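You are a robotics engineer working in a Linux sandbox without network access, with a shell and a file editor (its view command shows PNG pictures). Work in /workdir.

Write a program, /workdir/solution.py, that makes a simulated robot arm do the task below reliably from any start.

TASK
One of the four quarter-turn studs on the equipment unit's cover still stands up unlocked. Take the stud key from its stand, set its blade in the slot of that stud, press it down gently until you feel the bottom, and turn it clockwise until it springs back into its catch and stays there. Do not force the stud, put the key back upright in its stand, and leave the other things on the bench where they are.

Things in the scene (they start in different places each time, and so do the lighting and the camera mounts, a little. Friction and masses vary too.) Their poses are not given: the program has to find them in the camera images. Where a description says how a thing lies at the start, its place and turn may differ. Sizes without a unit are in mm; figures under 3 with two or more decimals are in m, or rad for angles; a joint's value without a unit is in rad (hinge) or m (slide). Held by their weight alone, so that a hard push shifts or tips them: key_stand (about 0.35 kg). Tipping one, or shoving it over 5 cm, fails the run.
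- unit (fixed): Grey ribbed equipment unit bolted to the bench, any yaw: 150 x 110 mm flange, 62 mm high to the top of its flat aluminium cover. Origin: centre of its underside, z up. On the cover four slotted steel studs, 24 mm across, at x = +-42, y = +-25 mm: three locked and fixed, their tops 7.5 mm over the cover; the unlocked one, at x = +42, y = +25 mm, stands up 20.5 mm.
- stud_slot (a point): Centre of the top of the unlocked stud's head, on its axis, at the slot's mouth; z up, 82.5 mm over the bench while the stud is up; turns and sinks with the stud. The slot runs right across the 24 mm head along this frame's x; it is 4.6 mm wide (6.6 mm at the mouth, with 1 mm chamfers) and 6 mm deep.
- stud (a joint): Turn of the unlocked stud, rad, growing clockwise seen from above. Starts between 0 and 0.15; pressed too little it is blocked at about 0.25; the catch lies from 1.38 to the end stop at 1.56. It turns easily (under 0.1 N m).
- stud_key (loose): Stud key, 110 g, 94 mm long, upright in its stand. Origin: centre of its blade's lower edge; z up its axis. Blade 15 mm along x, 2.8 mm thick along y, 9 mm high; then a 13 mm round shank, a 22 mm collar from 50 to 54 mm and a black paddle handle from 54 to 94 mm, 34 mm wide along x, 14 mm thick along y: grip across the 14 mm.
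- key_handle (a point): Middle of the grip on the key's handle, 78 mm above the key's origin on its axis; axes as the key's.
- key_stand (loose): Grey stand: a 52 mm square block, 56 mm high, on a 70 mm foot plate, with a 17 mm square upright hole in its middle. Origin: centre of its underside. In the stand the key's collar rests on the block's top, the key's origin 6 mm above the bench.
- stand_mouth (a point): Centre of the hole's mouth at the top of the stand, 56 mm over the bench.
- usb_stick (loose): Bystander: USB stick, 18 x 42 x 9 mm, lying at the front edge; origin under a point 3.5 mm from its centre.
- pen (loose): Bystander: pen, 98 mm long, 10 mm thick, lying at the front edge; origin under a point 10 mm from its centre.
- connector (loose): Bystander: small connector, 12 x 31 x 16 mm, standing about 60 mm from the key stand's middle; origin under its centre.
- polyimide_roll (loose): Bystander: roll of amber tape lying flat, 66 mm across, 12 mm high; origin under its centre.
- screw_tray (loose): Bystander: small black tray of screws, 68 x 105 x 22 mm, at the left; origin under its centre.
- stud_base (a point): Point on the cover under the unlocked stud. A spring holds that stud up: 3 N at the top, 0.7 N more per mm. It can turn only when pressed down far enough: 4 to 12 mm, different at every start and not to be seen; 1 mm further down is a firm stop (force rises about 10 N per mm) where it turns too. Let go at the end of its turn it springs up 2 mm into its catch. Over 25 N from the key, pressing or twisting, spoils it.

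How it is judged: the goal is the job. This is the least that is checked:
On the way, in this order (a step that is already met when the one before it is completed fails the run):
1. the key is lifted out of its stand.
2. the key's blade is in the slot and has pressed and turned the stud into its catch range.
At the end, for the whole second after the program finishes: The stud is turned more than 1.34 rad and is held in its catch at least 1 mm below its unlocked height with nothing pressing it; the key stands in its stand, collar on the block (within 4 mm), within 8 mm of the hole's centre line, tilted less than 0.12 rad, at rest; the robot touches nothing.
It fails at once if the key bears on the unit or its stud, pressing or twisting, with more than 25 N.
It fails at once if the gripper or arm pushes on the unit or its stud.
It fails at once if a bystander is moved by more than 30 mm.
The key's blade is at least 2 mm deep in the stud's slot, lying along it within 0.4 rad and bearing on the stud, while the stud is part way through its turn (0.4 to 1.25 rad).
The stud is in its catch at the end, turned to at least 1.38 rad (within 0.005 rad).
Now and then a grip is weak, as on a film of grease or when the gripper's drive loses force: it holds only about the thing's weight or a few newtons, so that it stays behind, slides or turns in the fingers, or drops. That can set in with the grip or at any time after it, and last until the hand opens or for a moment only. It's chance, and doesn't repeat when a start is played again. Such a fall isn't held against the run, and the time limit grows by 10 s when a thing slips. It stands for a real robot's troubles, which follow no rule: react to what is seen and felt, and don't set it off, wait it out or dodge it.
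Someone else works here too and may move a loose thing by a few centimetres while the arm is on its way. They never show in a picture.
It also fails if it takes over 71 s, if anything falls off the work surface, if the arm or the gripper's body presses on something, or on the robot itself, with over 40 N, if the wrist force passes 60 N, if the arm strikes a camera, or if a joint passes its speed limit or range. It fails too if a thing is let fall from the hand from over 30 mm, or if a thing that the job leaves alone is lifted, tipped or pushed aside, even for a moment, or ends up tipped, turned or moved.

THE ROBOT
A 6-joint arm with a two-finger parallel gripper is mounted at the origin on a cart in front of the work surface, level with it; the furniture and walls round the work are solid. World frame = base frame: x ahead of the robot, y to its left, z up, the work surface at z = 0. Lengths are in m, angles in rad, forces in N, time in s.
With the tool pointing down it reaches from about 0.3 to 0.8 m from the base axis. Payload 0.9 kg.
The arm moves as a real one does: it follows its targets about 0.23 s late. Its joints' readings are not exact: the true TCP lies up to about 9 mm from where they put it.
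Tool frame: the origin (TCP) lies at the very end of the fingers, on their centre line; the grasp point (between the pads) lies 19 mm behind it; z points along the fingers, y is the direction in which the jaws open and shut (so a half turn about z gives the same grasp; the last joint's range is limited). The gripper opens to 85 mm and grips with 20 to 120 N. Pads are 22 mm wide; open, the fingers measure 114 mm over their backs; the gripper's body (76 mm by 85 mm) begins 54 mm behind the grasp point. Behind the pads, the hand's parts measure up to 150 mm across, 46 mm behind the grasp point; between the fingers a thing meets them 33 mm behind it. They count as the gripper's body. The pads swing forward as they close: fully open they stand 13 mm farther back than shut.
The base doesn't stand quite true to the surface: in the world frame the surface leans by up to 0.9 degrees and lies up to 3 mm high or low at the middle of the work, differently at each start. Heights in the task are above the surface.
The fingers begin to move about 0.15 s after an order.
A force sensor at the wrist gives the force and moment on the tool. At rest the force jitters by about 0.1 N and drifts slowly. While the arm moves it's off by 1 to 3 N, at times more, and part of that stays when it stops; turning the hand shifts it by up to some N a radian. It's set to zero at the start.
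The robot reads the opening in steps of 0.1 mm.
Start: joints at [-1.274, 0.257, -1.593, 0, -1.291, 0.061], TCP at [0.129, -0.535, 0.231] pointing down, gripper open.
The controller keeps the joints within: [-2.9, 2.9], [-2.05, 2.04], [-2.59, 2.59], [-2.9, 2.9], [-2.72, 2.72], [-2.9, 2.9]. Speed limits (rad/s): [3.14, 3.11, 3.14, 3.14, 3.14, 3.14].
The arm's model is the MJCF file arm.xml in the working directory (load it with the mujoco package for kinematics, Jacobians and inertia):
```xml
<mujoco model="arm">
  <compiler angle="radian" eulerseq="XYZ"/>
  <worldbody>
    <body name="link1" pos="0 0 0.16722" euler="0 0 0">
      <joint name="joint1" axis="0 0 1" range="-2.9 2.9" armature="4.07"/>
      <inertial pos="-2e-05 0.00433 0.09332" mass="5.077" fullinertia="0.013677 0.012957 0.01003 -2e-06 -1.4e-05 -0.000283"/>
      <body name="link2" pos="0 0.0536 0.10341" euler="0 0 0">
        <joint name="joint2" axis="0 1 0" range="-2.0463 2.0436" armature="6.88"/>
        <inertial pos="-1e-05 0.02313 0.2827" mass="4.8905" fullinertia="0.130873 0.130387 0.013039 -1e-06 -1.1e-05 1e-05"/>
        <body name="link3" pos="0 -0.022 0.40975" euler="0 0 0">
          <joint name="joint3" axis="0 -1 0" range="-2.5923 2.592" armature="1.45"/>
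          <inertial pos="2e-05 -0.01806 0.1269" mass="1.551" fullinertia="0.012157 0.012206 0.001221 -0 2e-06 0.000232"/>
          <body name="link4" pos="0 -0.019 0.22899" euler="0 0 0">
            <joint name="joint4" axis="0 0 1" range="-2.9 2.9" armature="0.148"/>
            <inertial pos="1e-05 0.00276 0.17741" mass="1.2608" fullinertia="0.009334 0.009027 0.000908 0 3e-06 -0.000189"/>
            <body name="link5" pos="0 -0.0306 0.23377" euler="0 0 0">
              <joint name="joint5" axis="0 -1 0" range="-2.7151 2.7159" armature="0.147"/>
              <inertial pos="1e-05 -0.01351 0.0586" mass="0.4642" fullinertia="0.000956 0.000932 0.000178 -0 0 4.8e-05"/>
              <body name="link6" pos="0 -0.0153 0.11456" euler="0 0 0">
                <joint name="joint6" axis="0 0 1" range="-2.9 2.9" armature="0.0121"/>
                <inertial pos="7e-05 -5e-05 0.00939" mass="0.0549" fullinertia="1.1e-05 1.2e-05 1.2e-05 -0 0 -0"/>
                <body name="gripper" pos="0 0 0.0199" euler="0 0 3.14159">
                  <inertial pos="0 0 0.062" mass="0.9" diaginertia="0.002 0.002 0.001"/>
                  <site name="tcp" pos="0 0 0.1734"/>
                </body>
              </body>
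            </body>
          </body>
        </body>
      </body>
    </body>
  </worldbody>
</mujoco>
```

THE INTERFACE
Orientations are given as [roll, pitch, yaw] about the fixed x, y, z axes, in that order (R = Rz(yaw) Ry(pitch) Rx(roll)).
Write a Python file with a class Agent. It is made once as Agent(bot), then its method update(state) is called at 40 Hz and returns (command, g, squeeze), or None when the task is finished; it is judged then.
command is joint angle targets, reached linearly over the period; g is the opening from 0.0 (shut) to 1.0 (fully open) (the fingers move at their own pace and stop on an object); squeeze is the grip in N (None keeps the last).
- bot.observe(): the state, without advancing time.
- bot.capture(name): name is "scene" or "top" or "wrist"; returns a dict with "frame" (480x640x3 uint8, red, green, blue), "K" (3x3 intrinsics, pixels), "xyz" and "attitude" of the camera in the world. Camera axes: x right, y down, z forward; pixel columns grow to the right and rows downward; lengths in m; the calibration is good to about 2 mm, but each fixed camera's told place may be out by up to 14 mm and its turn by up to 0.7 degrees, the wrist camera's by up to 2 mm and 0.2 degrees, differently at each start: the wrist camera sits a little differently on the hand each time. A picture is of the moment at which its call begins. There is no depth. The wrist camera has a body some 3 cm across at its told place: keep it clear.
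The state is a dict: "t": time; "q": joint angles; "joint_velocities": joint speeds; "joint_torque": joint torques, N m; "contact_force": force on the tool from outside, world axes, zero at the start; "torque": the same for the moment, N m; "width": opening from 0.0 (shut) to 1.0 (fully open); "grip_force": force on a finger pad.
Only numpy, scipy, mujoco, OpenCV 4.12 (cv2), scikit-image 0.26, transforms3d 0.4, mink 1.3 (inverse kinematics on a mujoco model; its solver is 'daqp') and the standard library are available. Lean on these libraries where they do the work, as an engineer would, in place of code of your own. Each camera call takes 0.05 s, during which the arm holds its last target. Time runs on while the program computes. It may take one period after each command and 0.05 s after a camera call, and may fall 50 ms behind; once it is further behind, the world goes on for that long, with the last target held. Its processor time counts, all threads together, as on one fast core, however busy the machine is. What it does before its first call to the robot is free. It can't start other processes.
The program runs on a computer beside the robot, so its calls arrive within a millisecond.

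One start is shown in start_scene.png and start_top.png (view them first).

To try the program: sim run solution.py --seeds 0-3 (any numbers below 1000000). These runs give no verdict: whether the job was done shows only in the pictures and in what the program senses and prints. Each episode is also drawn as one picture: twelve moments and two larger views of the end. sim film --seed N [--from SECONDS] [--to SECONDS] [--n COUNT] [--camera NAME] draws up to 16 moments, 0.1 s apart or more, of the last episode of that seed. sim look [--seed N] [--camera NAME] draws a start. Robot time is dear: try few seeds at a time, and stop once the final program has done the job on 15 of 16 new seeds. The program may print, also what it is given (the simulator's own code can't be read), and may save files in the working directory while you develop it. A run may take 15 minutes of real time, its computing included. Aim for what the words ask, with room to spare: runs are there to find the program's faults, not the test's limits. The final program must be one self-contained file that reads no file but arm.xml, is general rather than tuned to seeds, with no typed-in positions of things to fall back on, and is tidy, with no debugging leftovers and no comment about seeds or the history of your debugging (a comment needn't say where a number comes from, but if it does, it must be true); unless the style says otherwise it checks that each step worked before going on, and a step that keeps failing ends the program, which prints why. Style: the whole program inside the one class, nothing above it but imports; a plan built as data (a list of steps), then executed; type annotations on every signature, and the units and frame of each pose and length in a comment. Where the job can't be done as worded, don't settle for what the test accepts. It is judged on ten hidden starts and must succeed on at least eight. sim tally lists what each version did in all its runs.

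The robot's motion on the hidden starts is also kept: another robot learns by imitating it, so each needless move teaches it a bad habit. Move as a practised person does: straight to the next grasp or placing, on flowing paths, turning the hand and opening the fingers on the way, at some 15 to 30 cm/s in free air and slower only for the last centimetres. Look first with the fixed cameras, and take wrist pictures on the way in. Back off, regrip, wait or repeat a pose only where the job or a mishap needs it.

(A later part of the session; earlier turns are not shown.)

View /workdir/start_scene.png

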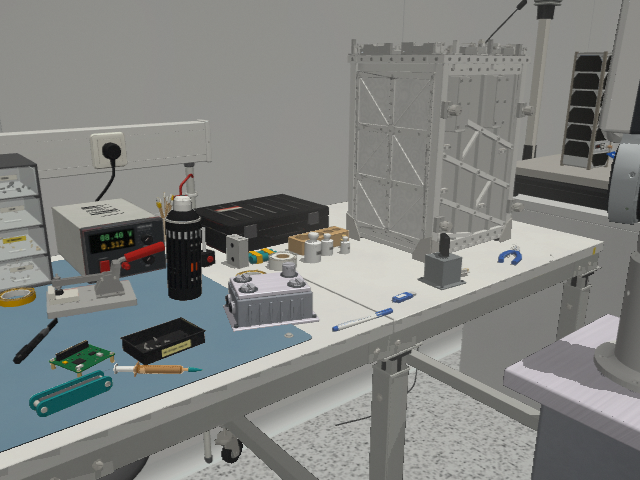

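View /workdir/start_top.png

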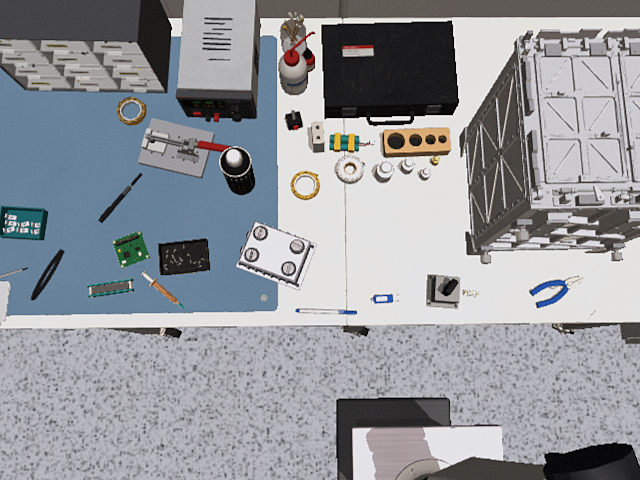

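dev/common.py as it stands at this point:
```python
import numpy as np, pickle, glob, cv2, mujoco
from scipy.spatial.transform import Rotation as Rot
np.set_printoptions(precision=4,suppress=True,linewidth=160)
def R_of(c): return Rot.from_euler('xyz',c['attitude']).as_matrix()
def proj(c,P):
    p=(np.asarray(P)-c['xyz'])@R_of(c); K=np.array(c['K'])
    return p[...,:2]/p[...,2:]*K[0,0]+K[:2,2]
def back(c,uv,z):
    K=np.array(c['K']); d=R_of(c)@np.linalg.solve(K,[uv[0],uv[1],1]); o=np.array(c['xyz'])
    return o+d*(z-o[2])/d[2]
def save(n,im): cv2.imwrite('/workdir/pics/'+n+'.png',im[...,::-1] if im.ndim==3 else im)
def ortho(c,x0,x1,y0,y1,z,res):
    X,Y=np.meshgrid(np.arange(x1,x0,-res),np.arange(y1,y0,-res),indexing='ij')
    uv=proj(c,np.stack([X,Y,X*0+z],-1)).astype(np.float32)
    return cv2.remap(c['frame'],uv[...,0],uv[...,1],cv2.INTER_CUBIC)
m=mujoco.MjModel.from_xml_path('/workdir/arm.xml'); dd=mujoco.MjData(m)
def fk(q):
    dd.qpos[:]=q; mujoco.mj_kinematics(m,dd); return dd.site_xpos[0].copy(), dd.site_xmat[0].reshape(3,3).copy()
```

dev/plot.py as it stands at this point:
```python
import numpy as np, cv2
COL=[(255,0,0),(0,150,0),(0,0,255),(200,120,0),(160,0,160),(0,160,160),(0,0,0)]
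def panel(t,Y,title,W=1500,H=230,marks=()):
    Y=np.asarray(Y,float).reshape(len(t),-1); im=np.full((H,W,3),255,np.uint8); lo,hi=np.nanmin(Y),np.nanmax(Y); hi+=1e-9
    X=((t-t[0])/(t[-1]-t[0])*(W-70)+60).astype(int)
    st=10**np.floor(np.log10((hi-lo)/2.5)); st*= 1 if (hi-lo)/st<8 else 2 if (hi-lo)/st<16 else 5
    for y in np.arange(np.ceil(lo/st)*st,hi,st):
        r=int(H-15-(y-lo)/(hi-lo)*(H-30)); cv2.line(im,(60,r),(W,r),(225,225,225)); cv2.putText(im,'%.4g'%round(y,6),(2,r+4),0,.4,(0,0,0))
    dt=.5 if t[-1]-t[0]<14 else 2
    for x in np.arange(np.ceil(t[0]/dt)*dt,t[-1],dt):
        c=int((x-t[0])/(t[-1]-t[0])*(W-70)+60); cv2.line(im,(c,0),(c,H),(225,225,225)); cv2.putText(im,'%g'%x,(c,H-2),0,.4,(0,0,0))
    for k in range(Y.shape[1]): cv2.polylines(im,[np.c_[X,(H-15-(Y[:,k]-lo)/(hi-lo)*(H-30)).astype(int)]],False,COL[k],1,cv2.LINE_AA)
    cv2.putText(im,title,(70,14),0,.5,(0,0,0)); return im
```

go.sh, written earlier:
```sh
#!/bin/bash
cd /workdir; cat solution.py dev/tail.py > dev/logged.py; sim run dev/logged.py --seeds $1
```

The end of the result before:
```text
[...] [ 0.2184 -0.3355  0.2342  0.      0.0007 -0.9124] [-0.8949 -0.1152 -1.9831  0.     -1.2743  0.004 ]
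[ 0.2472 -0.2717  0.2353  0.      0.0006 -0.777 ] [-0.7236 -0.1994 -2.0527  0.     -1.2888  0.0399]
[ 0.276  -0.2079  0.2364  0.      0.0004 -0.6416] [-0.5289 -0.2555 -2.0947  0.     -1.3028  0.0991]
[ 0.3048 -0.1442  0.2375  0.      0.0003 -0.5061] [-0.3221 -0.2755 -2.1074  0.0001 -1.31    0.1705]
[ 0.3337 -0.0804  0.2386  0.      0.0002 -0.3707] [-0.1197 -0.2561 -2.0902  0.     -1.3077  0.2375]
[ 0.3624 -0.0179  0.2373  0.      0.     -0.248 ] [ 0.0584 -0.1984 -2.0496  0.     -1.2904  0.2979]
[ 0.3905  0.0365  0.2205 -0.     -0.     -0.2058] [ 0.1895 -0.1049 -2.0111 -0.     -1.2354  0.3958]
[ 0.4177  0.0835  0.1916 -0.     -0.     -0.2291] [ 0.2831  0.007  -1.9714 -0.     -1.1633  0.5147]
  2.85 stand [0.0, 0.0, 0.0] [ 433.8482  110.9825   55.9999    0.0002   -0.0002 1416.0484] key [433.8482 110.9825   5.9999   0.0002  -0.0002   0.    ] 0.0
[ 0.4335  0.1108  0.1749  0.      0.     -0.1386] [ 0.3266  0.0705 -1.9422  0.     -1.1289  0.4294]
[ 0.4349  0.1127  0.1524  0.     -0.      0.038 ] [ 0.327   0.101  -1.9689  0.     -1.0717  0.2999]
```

```bash
cd /workdir; dev/go.sh 0-1
cat > dev/show.py <<'E'
from common import *
from plot import *
import sys
sys.path.insert(0,'/workdir')
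def load(tag): return pickle.load(open(sorted(glob.glob(f'/workdir/data/r*{tag}*'))[-1],'rb'))
if __name__=='__main__':
    log,sh=load(sys.argv[1])
    if len(sys.argv)>2: log=[l for l in log if float(sys.argv[2])<=l['t']<=float(sys.argv[3])]
    A=lambda k:np.array([l[k] for l in log]); t=A('t')
    prev=None
    for l in log:
        if l['step']!=prev: print(l['step'],round(l['t'],2),end='; '); prev=l['step']
    print('max cpu',A('cpu').max())
    tip=A('tip'); ref=A('ref'); F=A('contact_force'); M=A('torque')
    hp=np.array([fk(q)[0] for q in A('q')])
    save('a',np.vstack([panel(t,tip[:,2]*1e3,'tip z'),panel(t,np.clip((tip-ref)[:,:3]*1e3,-3,3),'tip-ref'),panel(t,np.c_[tip[:,5],ref[:,5]],'yaw'),panel(t,F,'F'),panel(t,M[:,:2],'Mxy'),panel(t,M[:,2],'Mz'),panel(t,np.c_[A('width')*85,A('grip_force')],'width, grip'),panel(t,np.linalg.norm(np.gradient(hp,t,axis=0),axis=1),'speed')]))
E
```

```text
seed 0: ran (21.32 s, 0.15 s of it while the program computed)
  peaks (forces smoothed over 0.04 s; joint_speed as a share of its limit): {'wrist_N': 11.47, 'joint_speed': 0.38}
  printed:
    pads [-0.4 -1.9  1.1] 0.7943942269660533
    spot key [1.57, 0.77, 0.75, 0.51]
    spot unit 0.784330257641505 [0.4978304815130783, 0.5444375555347158]
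    top [0.5 0.1 0.1 0.  0.  0. ] [0.5 0.1 0.  0.  0.  0.5] [ 0.5  0.3  0.1 -0.  -0.   3.6]
      3.17 stand [0.28, 0.59, 0.37] [529.2 144.9  62.7   7.   -9.7  72.3] key [529.4 144.7  12.7   7.   -9.7 520.9] 0.53
      3.85 stand [0.67, 0.67, 0.43] [529.2 145.1  63.1   8.2 -10.6  74.1] key [528.8 145.2  13.1   8.2 -10.6 519.6] 0.7
      4.65 stand [0.6] [529.  145.1  62.3   9.  -15.7  74.1] key [528.3 145.3  12.3   9.  -15.7 541.3] 0.78
    held [ -0.2  -0.  -59.2   8.2 -10.1  -0.1] 13.021721311475407
      6.12 held [  0.6   0.3 -59.2] 0.51
      6.12 unit [ 531.4  318.2   71.2   -9.2    6.4 3606.3] [505.  276.8  91.2] 0.51 0.51
      6.92 held [  0.6   0.2 -59.2] 0.45
      6.92 unit [ 531.3  319.4   71.9  -11.9   11.1 3604.2] [504.7 278.   91.7] 0.59 0.54
      7.40 held [  0.6   0.2 -59.2] 0.46
      7.40 unit [ 531.2  319.4   71.8  -12.7   16.7 3603.3] [504.6 277.9  91.3] 0.57 0.52
    touch [ 0.1  0.1 -3.6  0.1 -0.1 -0. ]
    bottom 9.281014004497907 11.977672535991026
      15.80 held [  0.5   0.2 -59.2] 0.47
      15.80 unit [ 532.   319.    72.6  -12.    16.  3600.4] [505.2 277.7  92.2] 0.49 0.52
      16.35 held [  0.6   0.1 -59.3] 0.43
      16.35 stand [0.39, 0.46, 0.19] [530.4 146.1  62.7   9.2 -12.   72.7]
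      17.00 held [  0.5   0.2 -59.2] 0.45
      17.00 stand [0.55, 0.54, 0.28] [529.9 145.5  62.6   9.  -14.8  72.8]
    seated [ -0.    0.1 -46.6  -0.    0.3  -0.1]
      19.98 stand [0.55] [529.8 145.5  62.7   7.2 -15.2  74.5] key [ 529.7  145.9   12.7    7.2  -15.2 2423.3] 0.51
    LOG 5437_18621
seed 1: ran (23.15 s)
  peaks (forces smoothed over 0.04 s; joint_speed as a share of its limit): {'wrist_N': 40.71, 'joint_speed': 0.56}
  printed:
    pads [-0.1  0.1  0.6] 0.7854107041604991
    spot key [1.38, 0.8, 0.65, 0.71]
    spot unit 0.7786906192112686 [0.5544385675954558, 0.46184132987068366]
    top [0.4 0.1 0.1 0.  0.  0.3] [0.4 0.1 0.  0.  0.  0.1] [ 0.5  0.3  0.1 -0.  -0.   2.8]
      2.90 stand [0.1, 0.59, 0.36] [421.9 123.   61.9  -3.6  -1.9 270.4] key [ 422.2  122.7   11.9   -3.6   -1.9 3176.3] 0.54
      3.62 stand [0.71, 0.71, 0.41] [422.  123.5  61.8   0.8  -0.8 270.7] key [421.5 123.6  11.8   0.8  -0.8  63.8] 0.64
      4.42 stand [0.71] [421.9 123.6  61.7   1.6  -1.4 271. ] key [ 421.8  124.2   11.7    1.6   -1.4 3138.1] 0.58
    held [ -0.3  -0.1 -59.1   0.7  -0.2  -0. ] 13.021721311475407
      6.15 held [ -0.7   0.6 -59.1] 0.7
      6.15 unit [ 520.9  299.7   68.8   -3.7    0.5 2823.1] [473.2 289.   89.2] 0.48 0.47
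      6.92 held [ -0.7   0.5 -59.1] 0.64
      6.92 unit [ 521.   300.9   68.7   -3.8    3.4 2825.4] [473.2 290.2  89. ] 0.56 0.52
      7.40 held [ -0.6   0.5 -59.1] 0.63
      7.40 unit [ 520.9  300.9   68.8   -0.1    1.3 2825.2] [473.2 290.2  89.2] 0.55 0.51
    touch [ 0.   0.  -7.1  0.1  0.   0. ]
    bottom 15.625308698438062 12.280635315321064
      17.43 held [  0.3  -0.3 -59.2] 0.43
      17.43 unit [ 521.   300.3   69.    -0.6    0.8 2825.8] [473.2 289.6  89.4] 0.52 0.52
      18.38 held [ -0.1  -0.2 -59.2] 0.44
      18.38 stand [0.61, 0.61, 0.32] [420.1 123.5  61.1   2.3  -5.6 272.9]
      19.02 held [  0.6  -0.7 -59.2] 0.46
      19.02 stand [0.7, 0.7, 0.33] [419.6 123.   61.4  -2.1  -3.9 272.1]
    seated [ -0.2   0.  -41.7  -0.6   0.8  -0.1]
      21.80 stand [0.71] [419.5 123.   61.3  -2.5  -3.7 271.7] key [ 418.2  124.3   11.3   -2.5   -3.7 2624.1] 0.71
    LOG 9913_18633
seed 0 drawn, picture: /workdir/pics/film_12_0.png
seed 1 drawn, picture: /workdir/pics/film_12_1.png
2 run
```

```bash
cd /workdir/dev; python show.py 5437; cp ../pics/a.png ../pics/b.png; python show.py 9913
```

View /workdir/pics/b.png

View /workdir/pics/a.png

```text
survey 0.0; pick key 0.53; seat blade 5.12; press 8.38; turn 10.32; ease off 14.3; stow key 15.8; max cpu 0.4269580030000002
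survey 0.0; pick key 0.38; seat blade 4.9; press 8.72; turn 11.95; ease off 15.93; stow key 17.43; max cpu 0.2719062959999996
```

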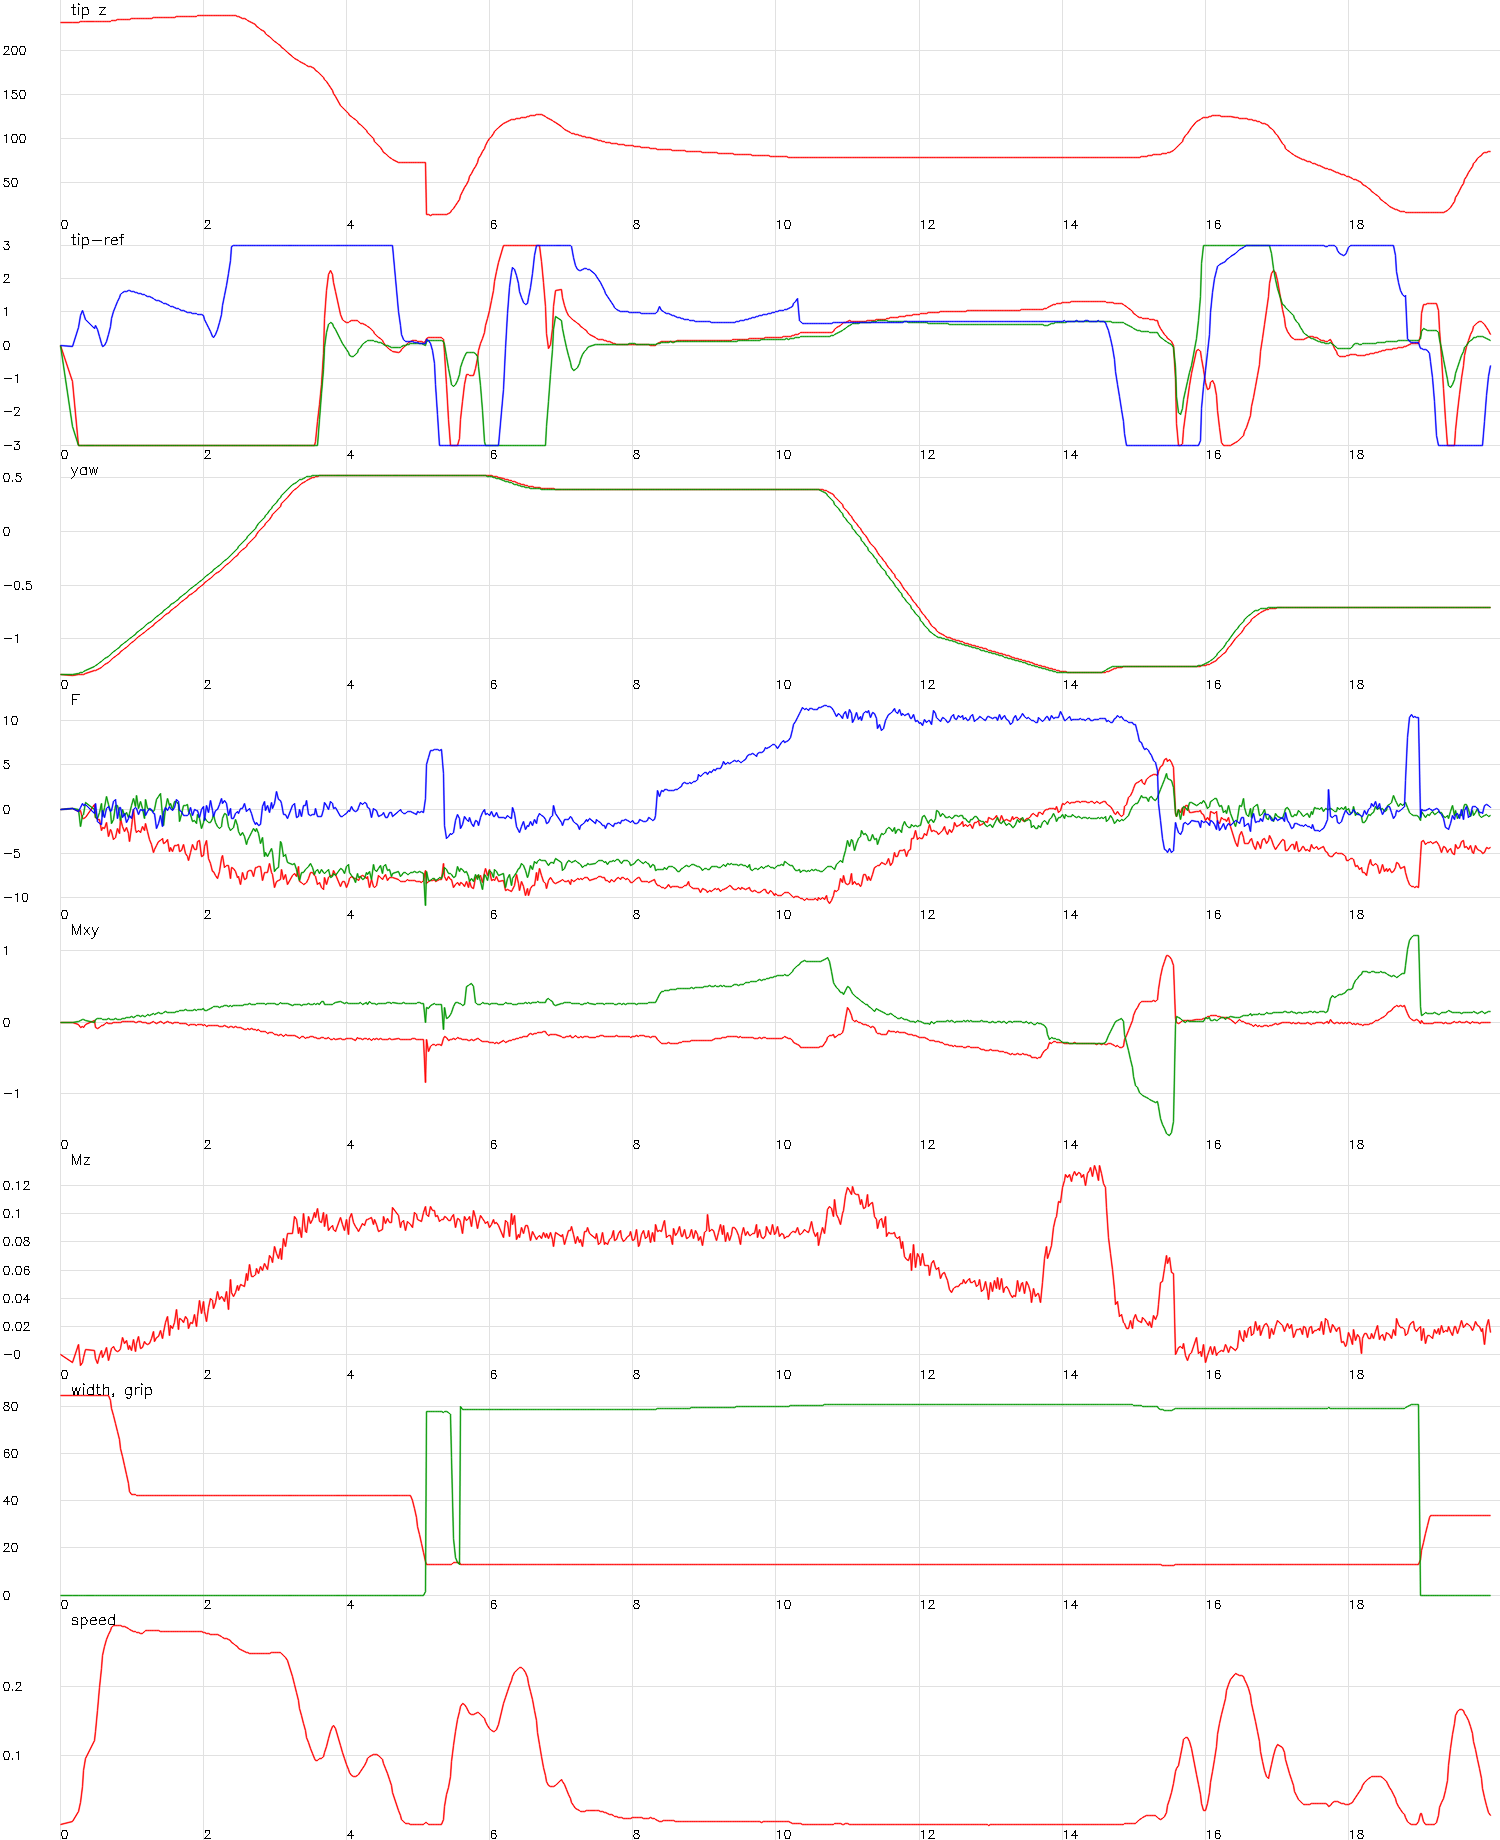

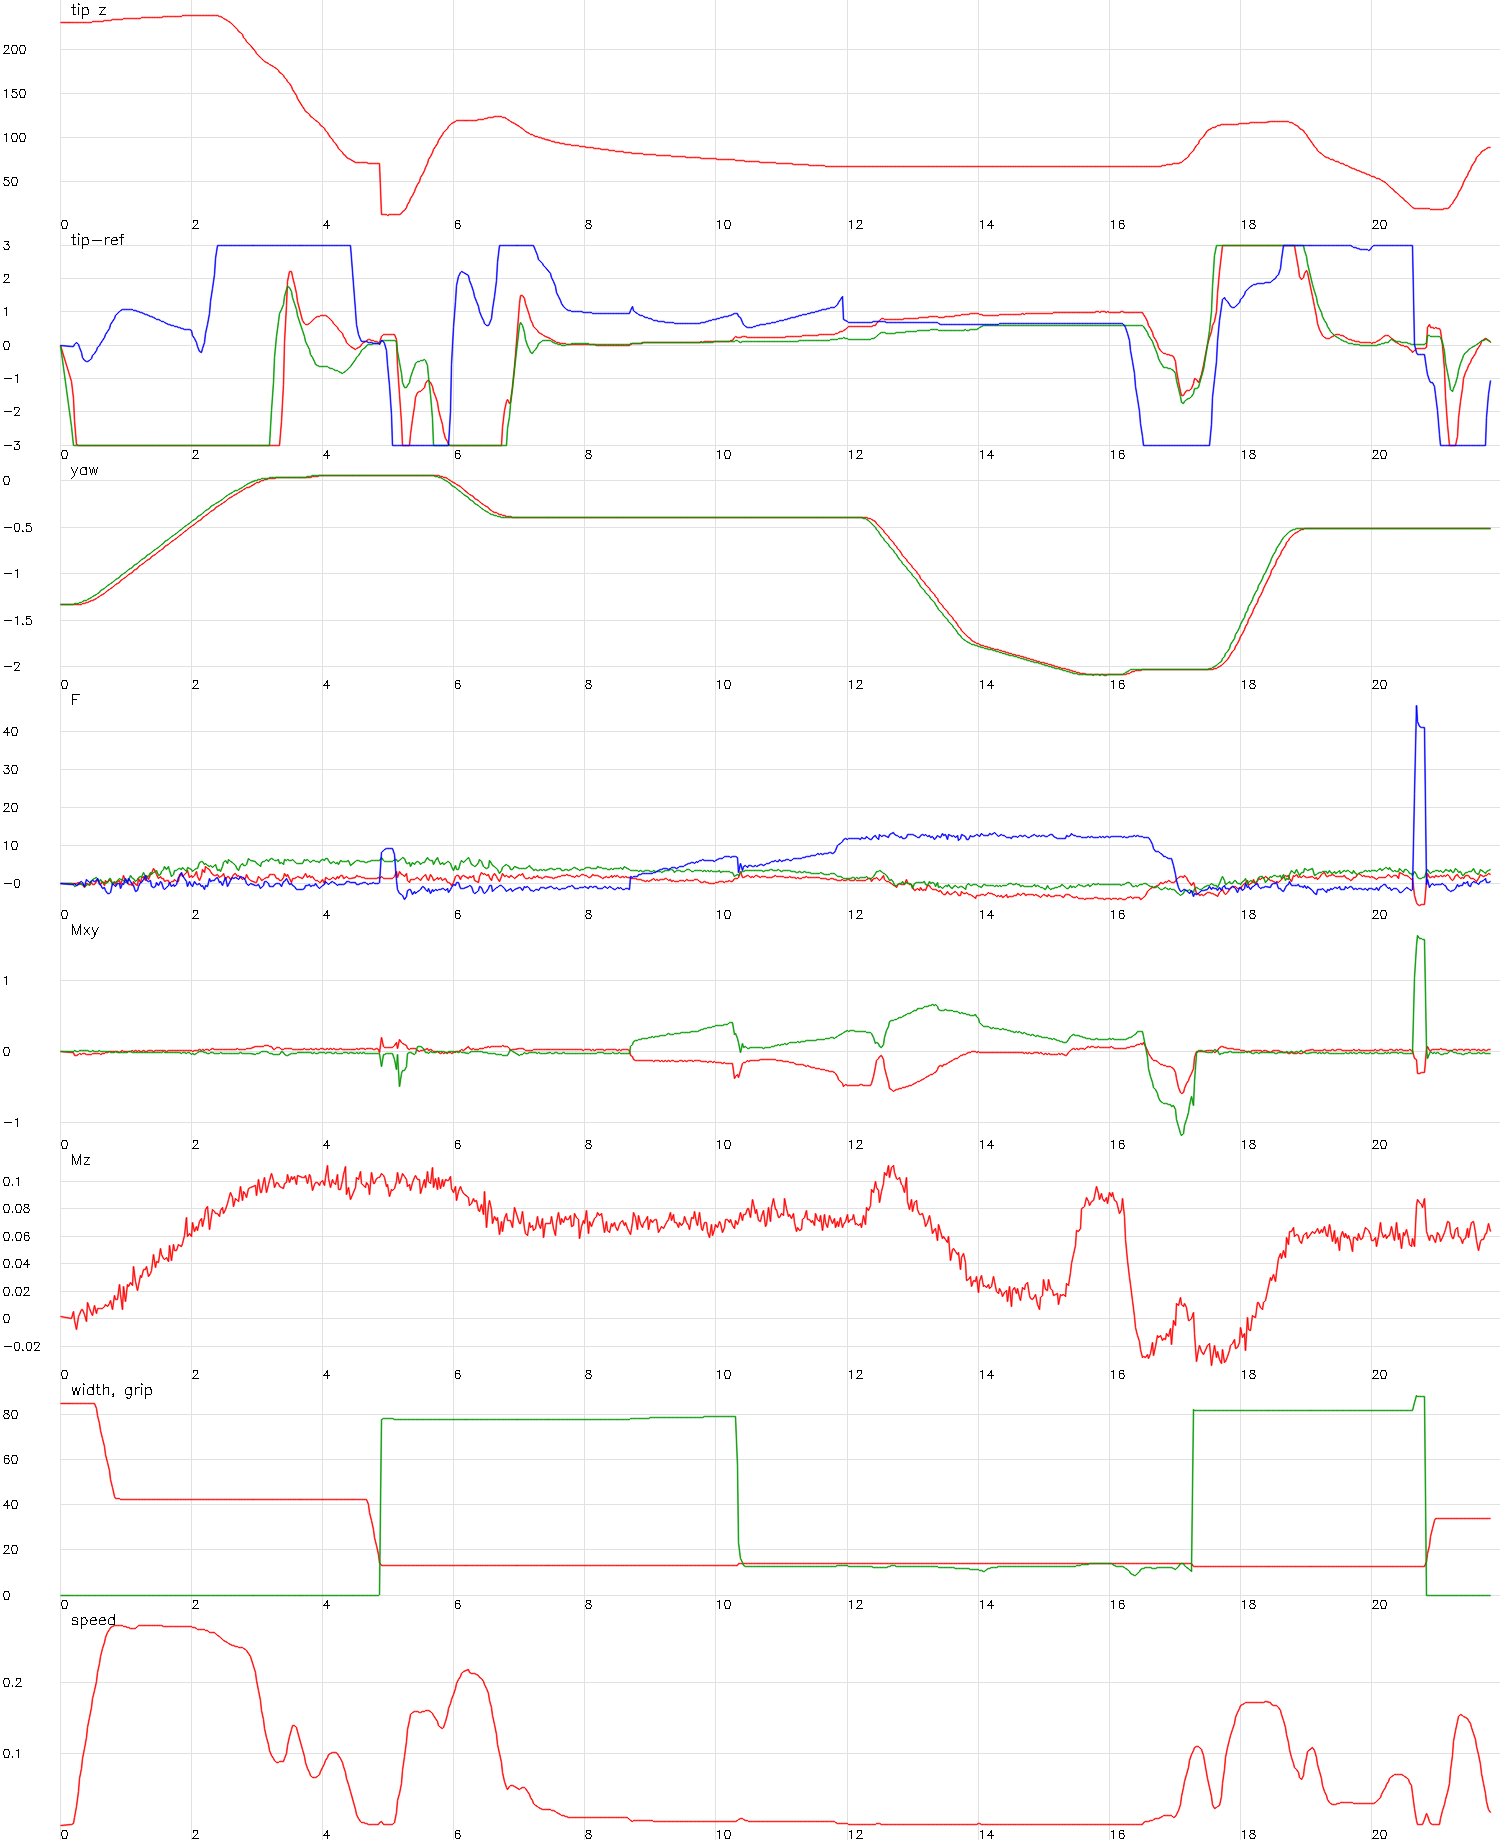

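```bash
cd /workdir/dev; cat > crops.py <<'E'
from show import *
rows=[]
for tag in sys.argv[1:]:
    log,sh=load(tag); r=[]
    for c in sh:
        if c['name']=='wrist' and 'held' in c['vars'] and c['st']['width']<.25:
            im=c['frame'][215:335,225:325]; im=(255*np.clip(im/np.percentile(im,99.5),0,1)**.6).astype(np.uint8); im=cv2.resize(im,None,fx=3.2,fy=3.2,interpolation=cv2.INTER_CUBIC)
            cv2.putText(im,'%.1f'%c['st']['t'],(5,20),0,.6,(255,0,0)); r.append(im)
    rows.append(np.hstack((r+[r[0]*0]*6)[:6]))
save('a',np.vstack(rows))
E
python crops.py 5437 9913; cd ..; sim film --seed 1 --from 9.8 --to 21.5 --n 16 --camera wrist
```

View /workdir/pics/a.png

View /workdir/pics/film_12_1.png

```text
picture: /workdir/pics/part_0_1.png
```

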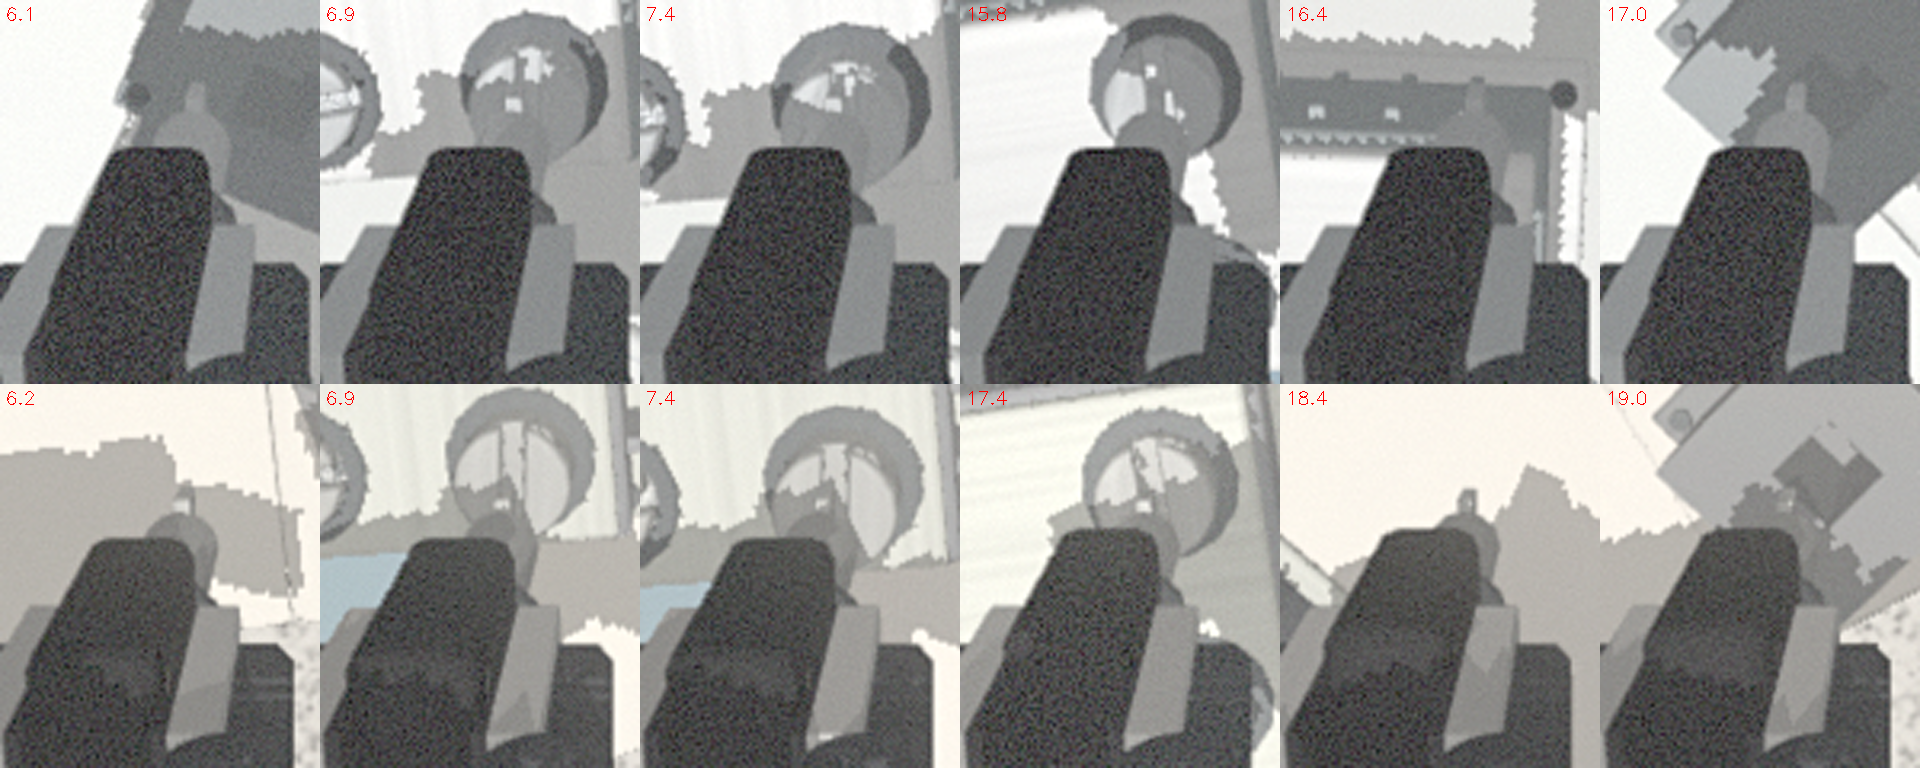

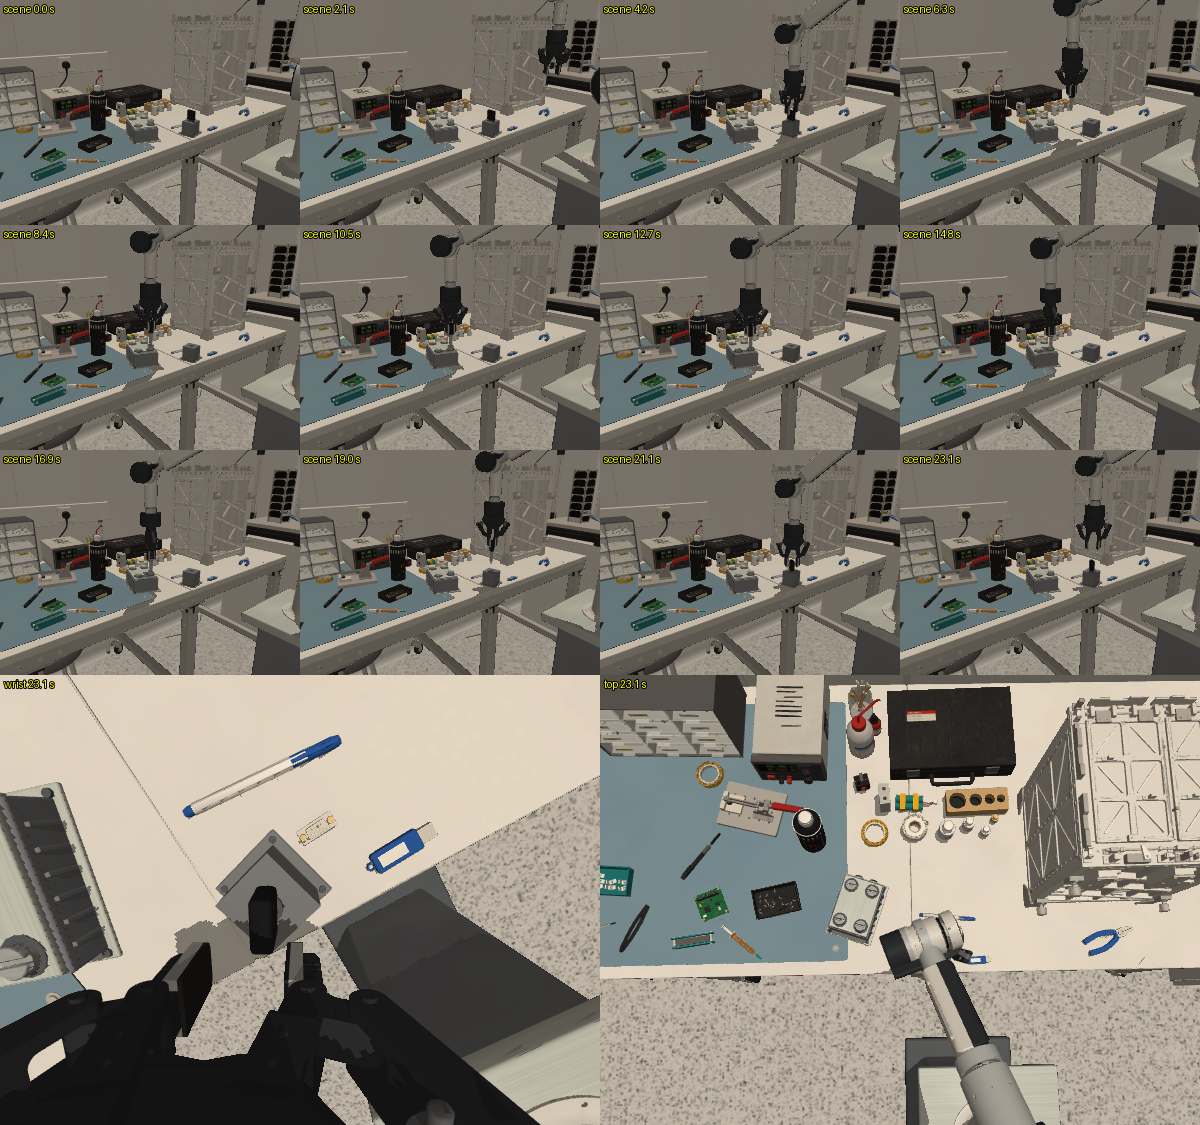

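View /workdir/pics/part_0_1.png

```bash
cd /workdir/dev; python - <<'E'
from show import *
for tag,rs in (('9913',[(10.2,10.55),(16.4,17.4)]),('5437',[(5.0,5.7)])):
  log,sh=load(tag)
  for l in log:
    if any(a<=l['t']<=b for a,b in rs): print('%.3f'%l['t'],(l['tip'][:3]*1e3).round(2),(l['ref'][:3]*1e3).round(2),l['contact_force'].round(1),l['torque'].round(2),round(l['width']*85,1),round(l['grip_force'],1))
  print([(round(l['t'],2),round(l['cpu'],3)) for l in log if l['cpu']>.02])
E
```

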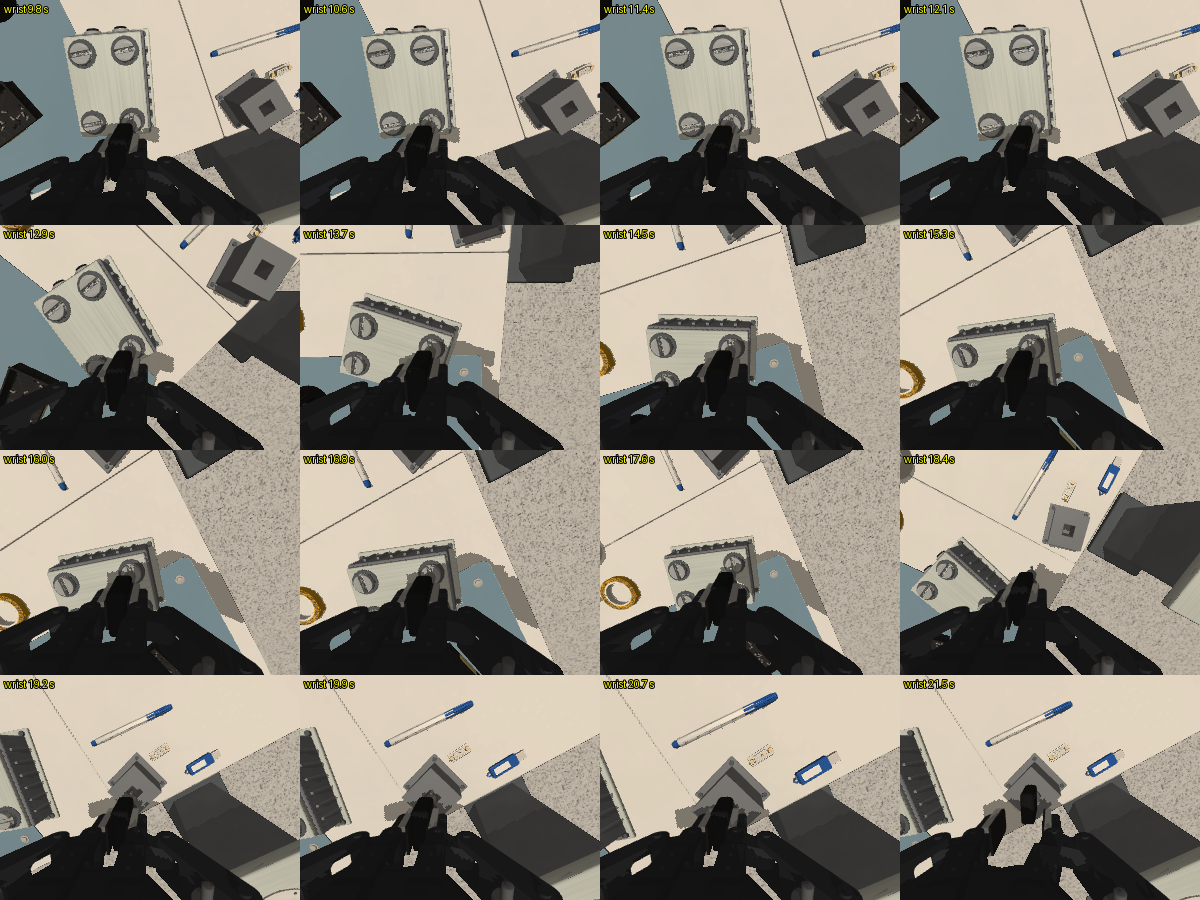

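```text
10.200 [473.28 290.34  74.62] [473.16 290.24  73.74] [0.7 3.1 7.2] [-0.16  0.41  0.07] 12.9 79.1
10.225 [473.28 290.35  74.5 ] [473.16 290.24  73.61] [0.5 2.9 7. ] [-0.17  0.41  0.07] 12.9 79.1
10.250 [473.29 290.34  74.39] [473.16 290.24  73.49] [0.4 2.9 7.1] [-0.17  0.42  0.07] 12.9 79.1
10.275 [473.39 290.35  74.3 ] [473.16 290.24  73.36] [1.2 1.8 7.1] [-0.37  0.24  0.07] 12.9 79.3
10.300 [473.4  290.36  74.19] [473.16 290.24  73.24] [1.3 2.1 7.1] [-0.35  0.26  0.07] 12.9 79.3
10.325 [473.4  290.36  74.07] [473.16 290.24  73.11] [1.2 2.3 6.8] [-0.32  0.19  0.07] 13.2 57.6
10.350 [473.38 290.35  73.85] [473.16 290.24  72.99] [1.6 2.  3. ] [-0.36  0.13  0.07] 13.8 23.5
10.375 [473.39 290.32  73.69] [473.16 290.24  72.86] [3.1 2.8 5.2] [-0.26 -0.01  0.08] 13.8 16.4
10.400 [473.41 290.35  73.42] [473.16 290.24  72.74] [1.6 3.2 3.5] [-0.16  0.12  0.07] 13.8 14.4
10.425 [473.41 290.36  73.22] [473.16 290.24  72.61] [1.6 3.2 4.4] [-0.15  0.06  0.08] 13.8 13.3
10.450 [473.4  290.35  73.05] [473.16 290.24  72.49] [1.8 3.4 4.9] [-0.15  0.07  0.08] 13.8 12.8
10.475 [473.4  290.34  72.88] [473.16 290.24  72.36] [2.  3.4 4.3] [-0.12  0.05  0.08] 13.8 12.7
10.500 [473.4  290.35  72.75] [473.16 290.24  72.24] [2.  3.5 4.7] [-0.13  0.05  0.08] 13.8 12.6
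10.525 [473.39 290.35  72.63] [473.16 290.24  72.11] [1.7 3.4 4.7] [-0.12  0.06  0.07] 13.8 12.5
10.550 [473.4  290.34  72.52] [473.16 290.24  71.99] [1.9 3.4 4.6] [-0.12  0.06  0.09] 13.8 12.5
16.400 [474.13 290.83  66.37] [473.16 290.24  67.61] [-3.8 -0.4 12.4] [ 0.08  0.25 -0.01] 13.9 8.7
16.425 [474.13 290.83  66.38] [473.16 290.24  67.99] [-3.6 -0.7 12.6] [ 0.1   0.28 -0.01] 13.9 9.6
16.450 [474.13 290.83  66.38] [473.16 290.24  68.36] [-3.7 -0.1 12.5] [ 0.11  0.29 -0.02] 13.9 10.4
16.475 [474.13 290.83  66.37] [473.16 290.24  68.74] [-4.1 -0.2 12.2] [ 0.12  0.29 -0.02] 13.9 11.1
16.500 [474.13 290.83  66.37] [473.16 290.24  69.11] [-3.9 -0.3 12.4] [ 0.11  0.29 -0.03] 13.9 11.6
16.525 [474.09 290.8   66.38] [473.16 290.24  69.49] [-3.6  0.  12. ] [ 0.14  0.21 -0.03] 13.9 11.9
16.550 [473.98 290.71  66.38] [473.16 290.24  69.86] [-3.2 -0.1 12.2] [ 0.08  0.08 -0.03] 13.9 12.1
16.575 [473.86 290.62  66.39] [473.16 290.24  70.24] [-2.2 -0.3 12.2] [ 0.02 -0.08 -0.03] 13.9 12.2
16.600 [473.75 290.53  66.4 ] [473.16 290.24  70.61] [-1.7 -0.5 12. ] [-0.03 -0.23 -0.03] 13.9 12.3
16.625 [473.65 290.44  66.45] [473.16 290.24  70.99] [-1.3 -0.7 11.2] [-0.07 -0.34 -0.03] 13.9 12.0
16.650 [473.53 290.36  66.56] [473.16 290.24  71.36] [-0.9 -0.8 10.3] [-0.1  -0.43 -0.02] 13.9 11.8
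16.675 [473.42 290.26  66.69] [473.16 290.24  71.74] [-1.  -1.   9.3] [-0.12 -0.5  -0.03] 13.9 11.7
16.700 [473.32 290.1   66.84] [473.16 290.24  72.11] [-0.8 -1.1  8.5] [-0.13 -0.53 -0.02] 13.9 11.7
16.725 [473.21 289.96  67.01] [473.16 290.24  72.49] [-0.5 -0.8  8.4] [-0.14 -0.58 -0.01] 13.9 12.0
16.750 [473.1  289.83  67.2 ] [473.16 290.24  72.86] [-0.4 -1.   8.5] [-0.15 -0.65 -0.01] 13.9 12.2
16.775 [473.01 289.71  67.41] [473.16 290.24  73.24] [ 0.4 -1.5  7.9] [-0.18 -0.69 -0.01] 13.9 12.3
16.800 [472.93 289.61  67.66] [473.16 290.24  73.61] [ 0.1 -1.5  7.7] [-0.18 -0.71 -0.02] 13.9 12.3
16.825 [472.91 289.57  67.98] [473.16 290.24  73.99] [ 0.1 -1.3  7.2] [-0.19 -0.72 -0.01] 13.9 12.4
16.850 [472.9  289.56  68.32] [473.16 290.24  74.36] [ 0.5 -1.1  7.1] [-0.19 -0.73 -0.02] 13.9 12.4
16.875 [472.89 289.55  68.67] [473.16 290.24  74.74] [ 0.3 -1.2  6.8] [-0.2  -0.73 -0.01] 13.9 12.4
16.900 [472.88 289.54  69.01] [473.16 290.24  75.11] [ 0.7 -1.5  6.6] [-0.21 -0.74 -0.01] 13.9 12.4
16.925 [472.86 289.53  69.35] [473.16 290.24  75.49] [ 0.6 -1.4  6.6] [-0.21 -0.75 -0.01] 13.9 12.3
16.950 [472.84 289.51  69.68] [473.16 290.24  75.88] [ 0.2 -1.6  6.7] [-0.22 -0.76 -0.02] 13.9 12.3
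16.975 [472.81 289.49  70.01] [473.16 290.24  76.37] [ 0.3 -1.7  4.8] [-0.23 -0.75 -0.  ] 13.9 11.6
17.000 [472.65 289.38  70.21] [473.16 290.24  77.02] [ 0.6 -1.8  2.4] [-0.3  -0.81 -0.  ] 13.9 11.3
17.025 [472.4  289.19  70.37] [473.16 290.24  77.87] [ 1.1 -2.2  0.9] [-0.37 -0.94  0.01] 13.9 11.8
17.050 [472.07 288.94  70.65] [473.16 290.24  78.95] [ 1.7 -2.6 -1.1] [-0.49 -1.05  0.01] 13.9 12.5
17.075 [471.77 288.69  71.15] [473.16 290.24  80.27] [ 1.8 -3.2 -2.2] [-0.57 -1.15  0.02] 13.9 13.8
17.100 [471.65 288.51  71.99] [473.16 290.24  81.83] [ 1.8 -2.7 -2.1] [-0.59 -1.17  0.01] 13.9 14.0
17.125 [471.63 288.48  73.18] [473.16 290.24  83.62] [ 1.6 -2.6 -1.6] [-0.58 -1.15  0.01] 13.9 14.0
17.150 [471.72 288.55  74.62] [473.16 290.24  85.64] [ 2.  -1.8 -1.6] [-0.51 -1.04  0.01] 13.9 13.1
17.175 [471.8  288.61  76.25] [473.16 290.24  87.87] [ 1.7 -1.8 -1.9] [-0.45 -0.95  0.01] 13.9 12.3
17.200 [471.81 288.63  78.14] [473.16 290.24  90.26] [ 0.5 -1.8 -2.3] [-0.41 -0.85 -0.  ] 13.9 11.8
17.225 [471.81 288.64  80.29] [473.16 290.24  92.74] [ 0.3 -1.6 -2.5] [-0.36 -0.75 -0.  ] 13.9 11.1
17.250 [471.86 288.68  82.68] [473.16 290.24  95.24] [-0.5 -2.  -1.8] [-0.3  -0.62  0.  ] 13.9 10.2
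17.275 [472.   288.78  85.22] [473.16 290.24  97.74] [ 0.2 -2.4 -3.4] [-0.24 -0.76  0.  ] 12.4 82.1
17.300 [472.15 288.92  87.91] [473.16 290.24 100.22] [-0.6 -1.4 -2.5] [-0.09 -0.42 -0.01] 12.4 81.6
17.325 [472.14 288.95  90.65] [473.16 290.24 102.61] [-2.6 -1.1 -2.9] [ 0.01 -0.02 -0.03] 12.4 81.7
17.350 [472.03 288.97  93.43] [473.16 290.24 104.83] [-2.7 -1.3 -2.6] [-0.    0.02 -0.02] 12.4 81.7
17.375 [472.08 289.09  96.19] [473.16 290.24 106.81] [-3.2 -1.6 -2.3] [ 0.    0.02 -0.02] 12.4 81.7
17.400 [472.28 289.29  98.88] [473.16 290.24 108.52] [-2.9 -1.5 -1.9] [ 0.01  0.02 -0.02] 12.4 81.7
[(0.0, 0.147), (0.17, 0.272), (0.2, 0.029), (0.23, 0.021), (0.25, 0.021), (0.28, 0.022), (0.3, 0.128), (0.33, 0.023), (0.35, 0.046), (0.38, 0.044), (2.9, 0.109), (3.62, 0.071), (4.42, 0.031), (6.15, 0.076), (6.92, 0.05), (7.4, 0.072), (17.43, 0.064), (18.38, 0.099), (19.02, 0.099), (21.8, 0.029)]
5.000 [528.9  145.26  72.19] [528.78 145.22  72.12] [-8.2 -7.1 -0.3] [-0.24  0.27  0.1 ] 29.3 0.0
5.025 [528.88 145.25  72.17] [528.78 145.22  72.12] [-8.2 -7.1 -0.4] [-0.24  0.28  0.1 ] 25.6 0.0
5.050 [528.87 145.25  72.17] [528.78 145.22  72.12] [-8.3 -7.2 -0.3] [-0.24  0.27  0.09] 21.8 0.0
5.075 [528.86 145.25  72.16] [528.78 145.22  72.12] [-8.1 -7.3 -0.4] [-0.24  0.27  0.1 ] 18.1 0.0
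5.100 [528.89 145.21  72.17] [528.78 145.22  72.12] [ -6.9 -10.8   1.2] [-0.84 -0.01  0.11] 14.3 1.5
5.125 [528.78 145.22  13.12] [528.58 145.1   12.97] [-8.5 -7.1  5. ] [-0.24  0.2   0.1 ] 13.0 77.8
5.150 [528.79 145.24  13.11] [528.58 145.1   12.98] [-8.1 -8.   5.8] [-0.41  0.19  0.1 ] 13.0 78.0
5.175 [528.8  145.23  13.1 ] [528.58 145.1   13.06] [-8.1 -8.1  6.6] [-0.34  0.23  0.11] 13.0 78.0
5.200 [528.8  145.23  13.1 ] [528.58 145.1   13.28] [-8.1 -7.9  6.6] [-0.31  0.25  0.1 ] 13.0 78.0
5.225 [528.8  145.23  13.11] [528.58 145.1   13.67] [-8.  -7.8  6.7] [-0.31  0.26  0.1 ] 13.0 78.0
5.250 [528.8  145.23  13.11] [528.58 145.1   14.3 ] [-8.1 -8.1  6.7] [-0.32  0.26  0.1 ] 13.0 78.0
5.275 [528.8  145.23  13.1 ] [528.58 145.1   15.19] [-8.1 -7.9  6.8] [-0.32  0.25  0.1 ] 13.0 78.0
5.300 [528.8  145.23  13.11] [528.58 145.1   16.38] [-7.9 -7.8  6.6] [-0.32  0.25  0.09] 13.0 78.0
5.325 [528.8  145.23  13.11] [528.58 145.1   17.89] [-7.9 -7.9  6.8] [-0.32  0.25  0.1 ] 13.0 78.0
5.350 [528.76 145.22  13.13] [528.58 145.1   19.72] [-6.1 -7.2  4. ] [-0.23 -0.1   0.1 ] 13.0 77.8
5.375 [528.36 145.11  13.24] [528.58 145.1   21.89] [-7.7 -6.6 -1.8] [-0.2   0.21  0.1 ] 12.9 77.8
5.400 [527.41 144.77  13.66] [528.58 145.1   24.38] [-8.1 -6.8 -3.4] [-0.21  0.05  0.1 ] 12.9 77.8
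5.425 [526.35 144.41  14.43] [528.58 145.1   27.19] [-7.6 -7.2 -3.2] [-0.25  0.06  0.1 ] 12.9 77.4
5.450 [525.45 144.11  15.72] [528.58 145.1   30.3 ] [-8.  -7.2 -2.8] [-0.24  0.1   0.1 ] 12.9 76.8
5.475 [524.92 143.92  17.66] [528.58 145.1   33.67] [-8.  -7.3 -2.8] [-0.24  0.13  0.1 ] 13.2 58.5
5.500 [524.75 143.87  20.26] [528.58 145.1   37.28] [-8.9 -7.7 -2.6] [-0.23  0.22  0.1 ] 13.6 24.2
5.525 [524.87 143.91  23.42] [528.58 145.1   41.06] [-8.5 -7.6 -1.3] [-0.24  0.28  0.09] 13.8 16.0
5.550 [525.23 144.04  27.03] [528.58 145.1   44.98] [-8.3 -6.5 -0.6] [-0.22  0.27  0.1 ] 13.8 13.9
5.575 [525.76 144.22  31.  ] [528.58 145.1   48.97] [-8.6 -7.  -1. ] [-0.23  0.26  0.1 ] 13.8 13.1
5.600 [526.35 144.42  35.18] [528.58 145.1   52.97] [-8.3 -6.7 -2.2] [-0.22  0.26  0.09] 12.9 80.2
5.625 [526.9  144.61  39.51] [528.58 145.1   56.97] [-8.4 -6.8 -1.8] [-0.24  0.24  0.09] 12.9 78.7
5.650 [527.39 144.77  43.89] [528.58 145.1   60.97] [-8.7 -7.2 -0.8] [-0.24  0.26  0.1 ] 12.9 78.7
5.675 [527.7  144.89  48.21] [528.58 145.1   64.97] [-8.2 -7.  -1.2] [-0.25  0.51  0.1 ] 12.9 78.9
5.700 [527.71 144.89  52.39] [528.58 145.1   68.97] [-8.9 -7.6 -1.4] [-0.26  0.52  0.1 ] 12.9 78.9
[(0.0, 0.143), (0.17, 0.284), (0.26, 0.024), (0.28, 0.025), (0.31, 0.025), (0.33, 0.025), (0.36, 0.427), (0.47, 0.038), (0.5, 0.068), (0.53, 0.047), (3.17, 0.099), (3.85, 0.078), (4.65, 0.043), (6.12, 0.063), (6.92, 0.049), (7.4, 0.063), (15.8, 0.041), (16.35, 0.09), (17.0, 0.089), (19.98, 0.053)]
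```

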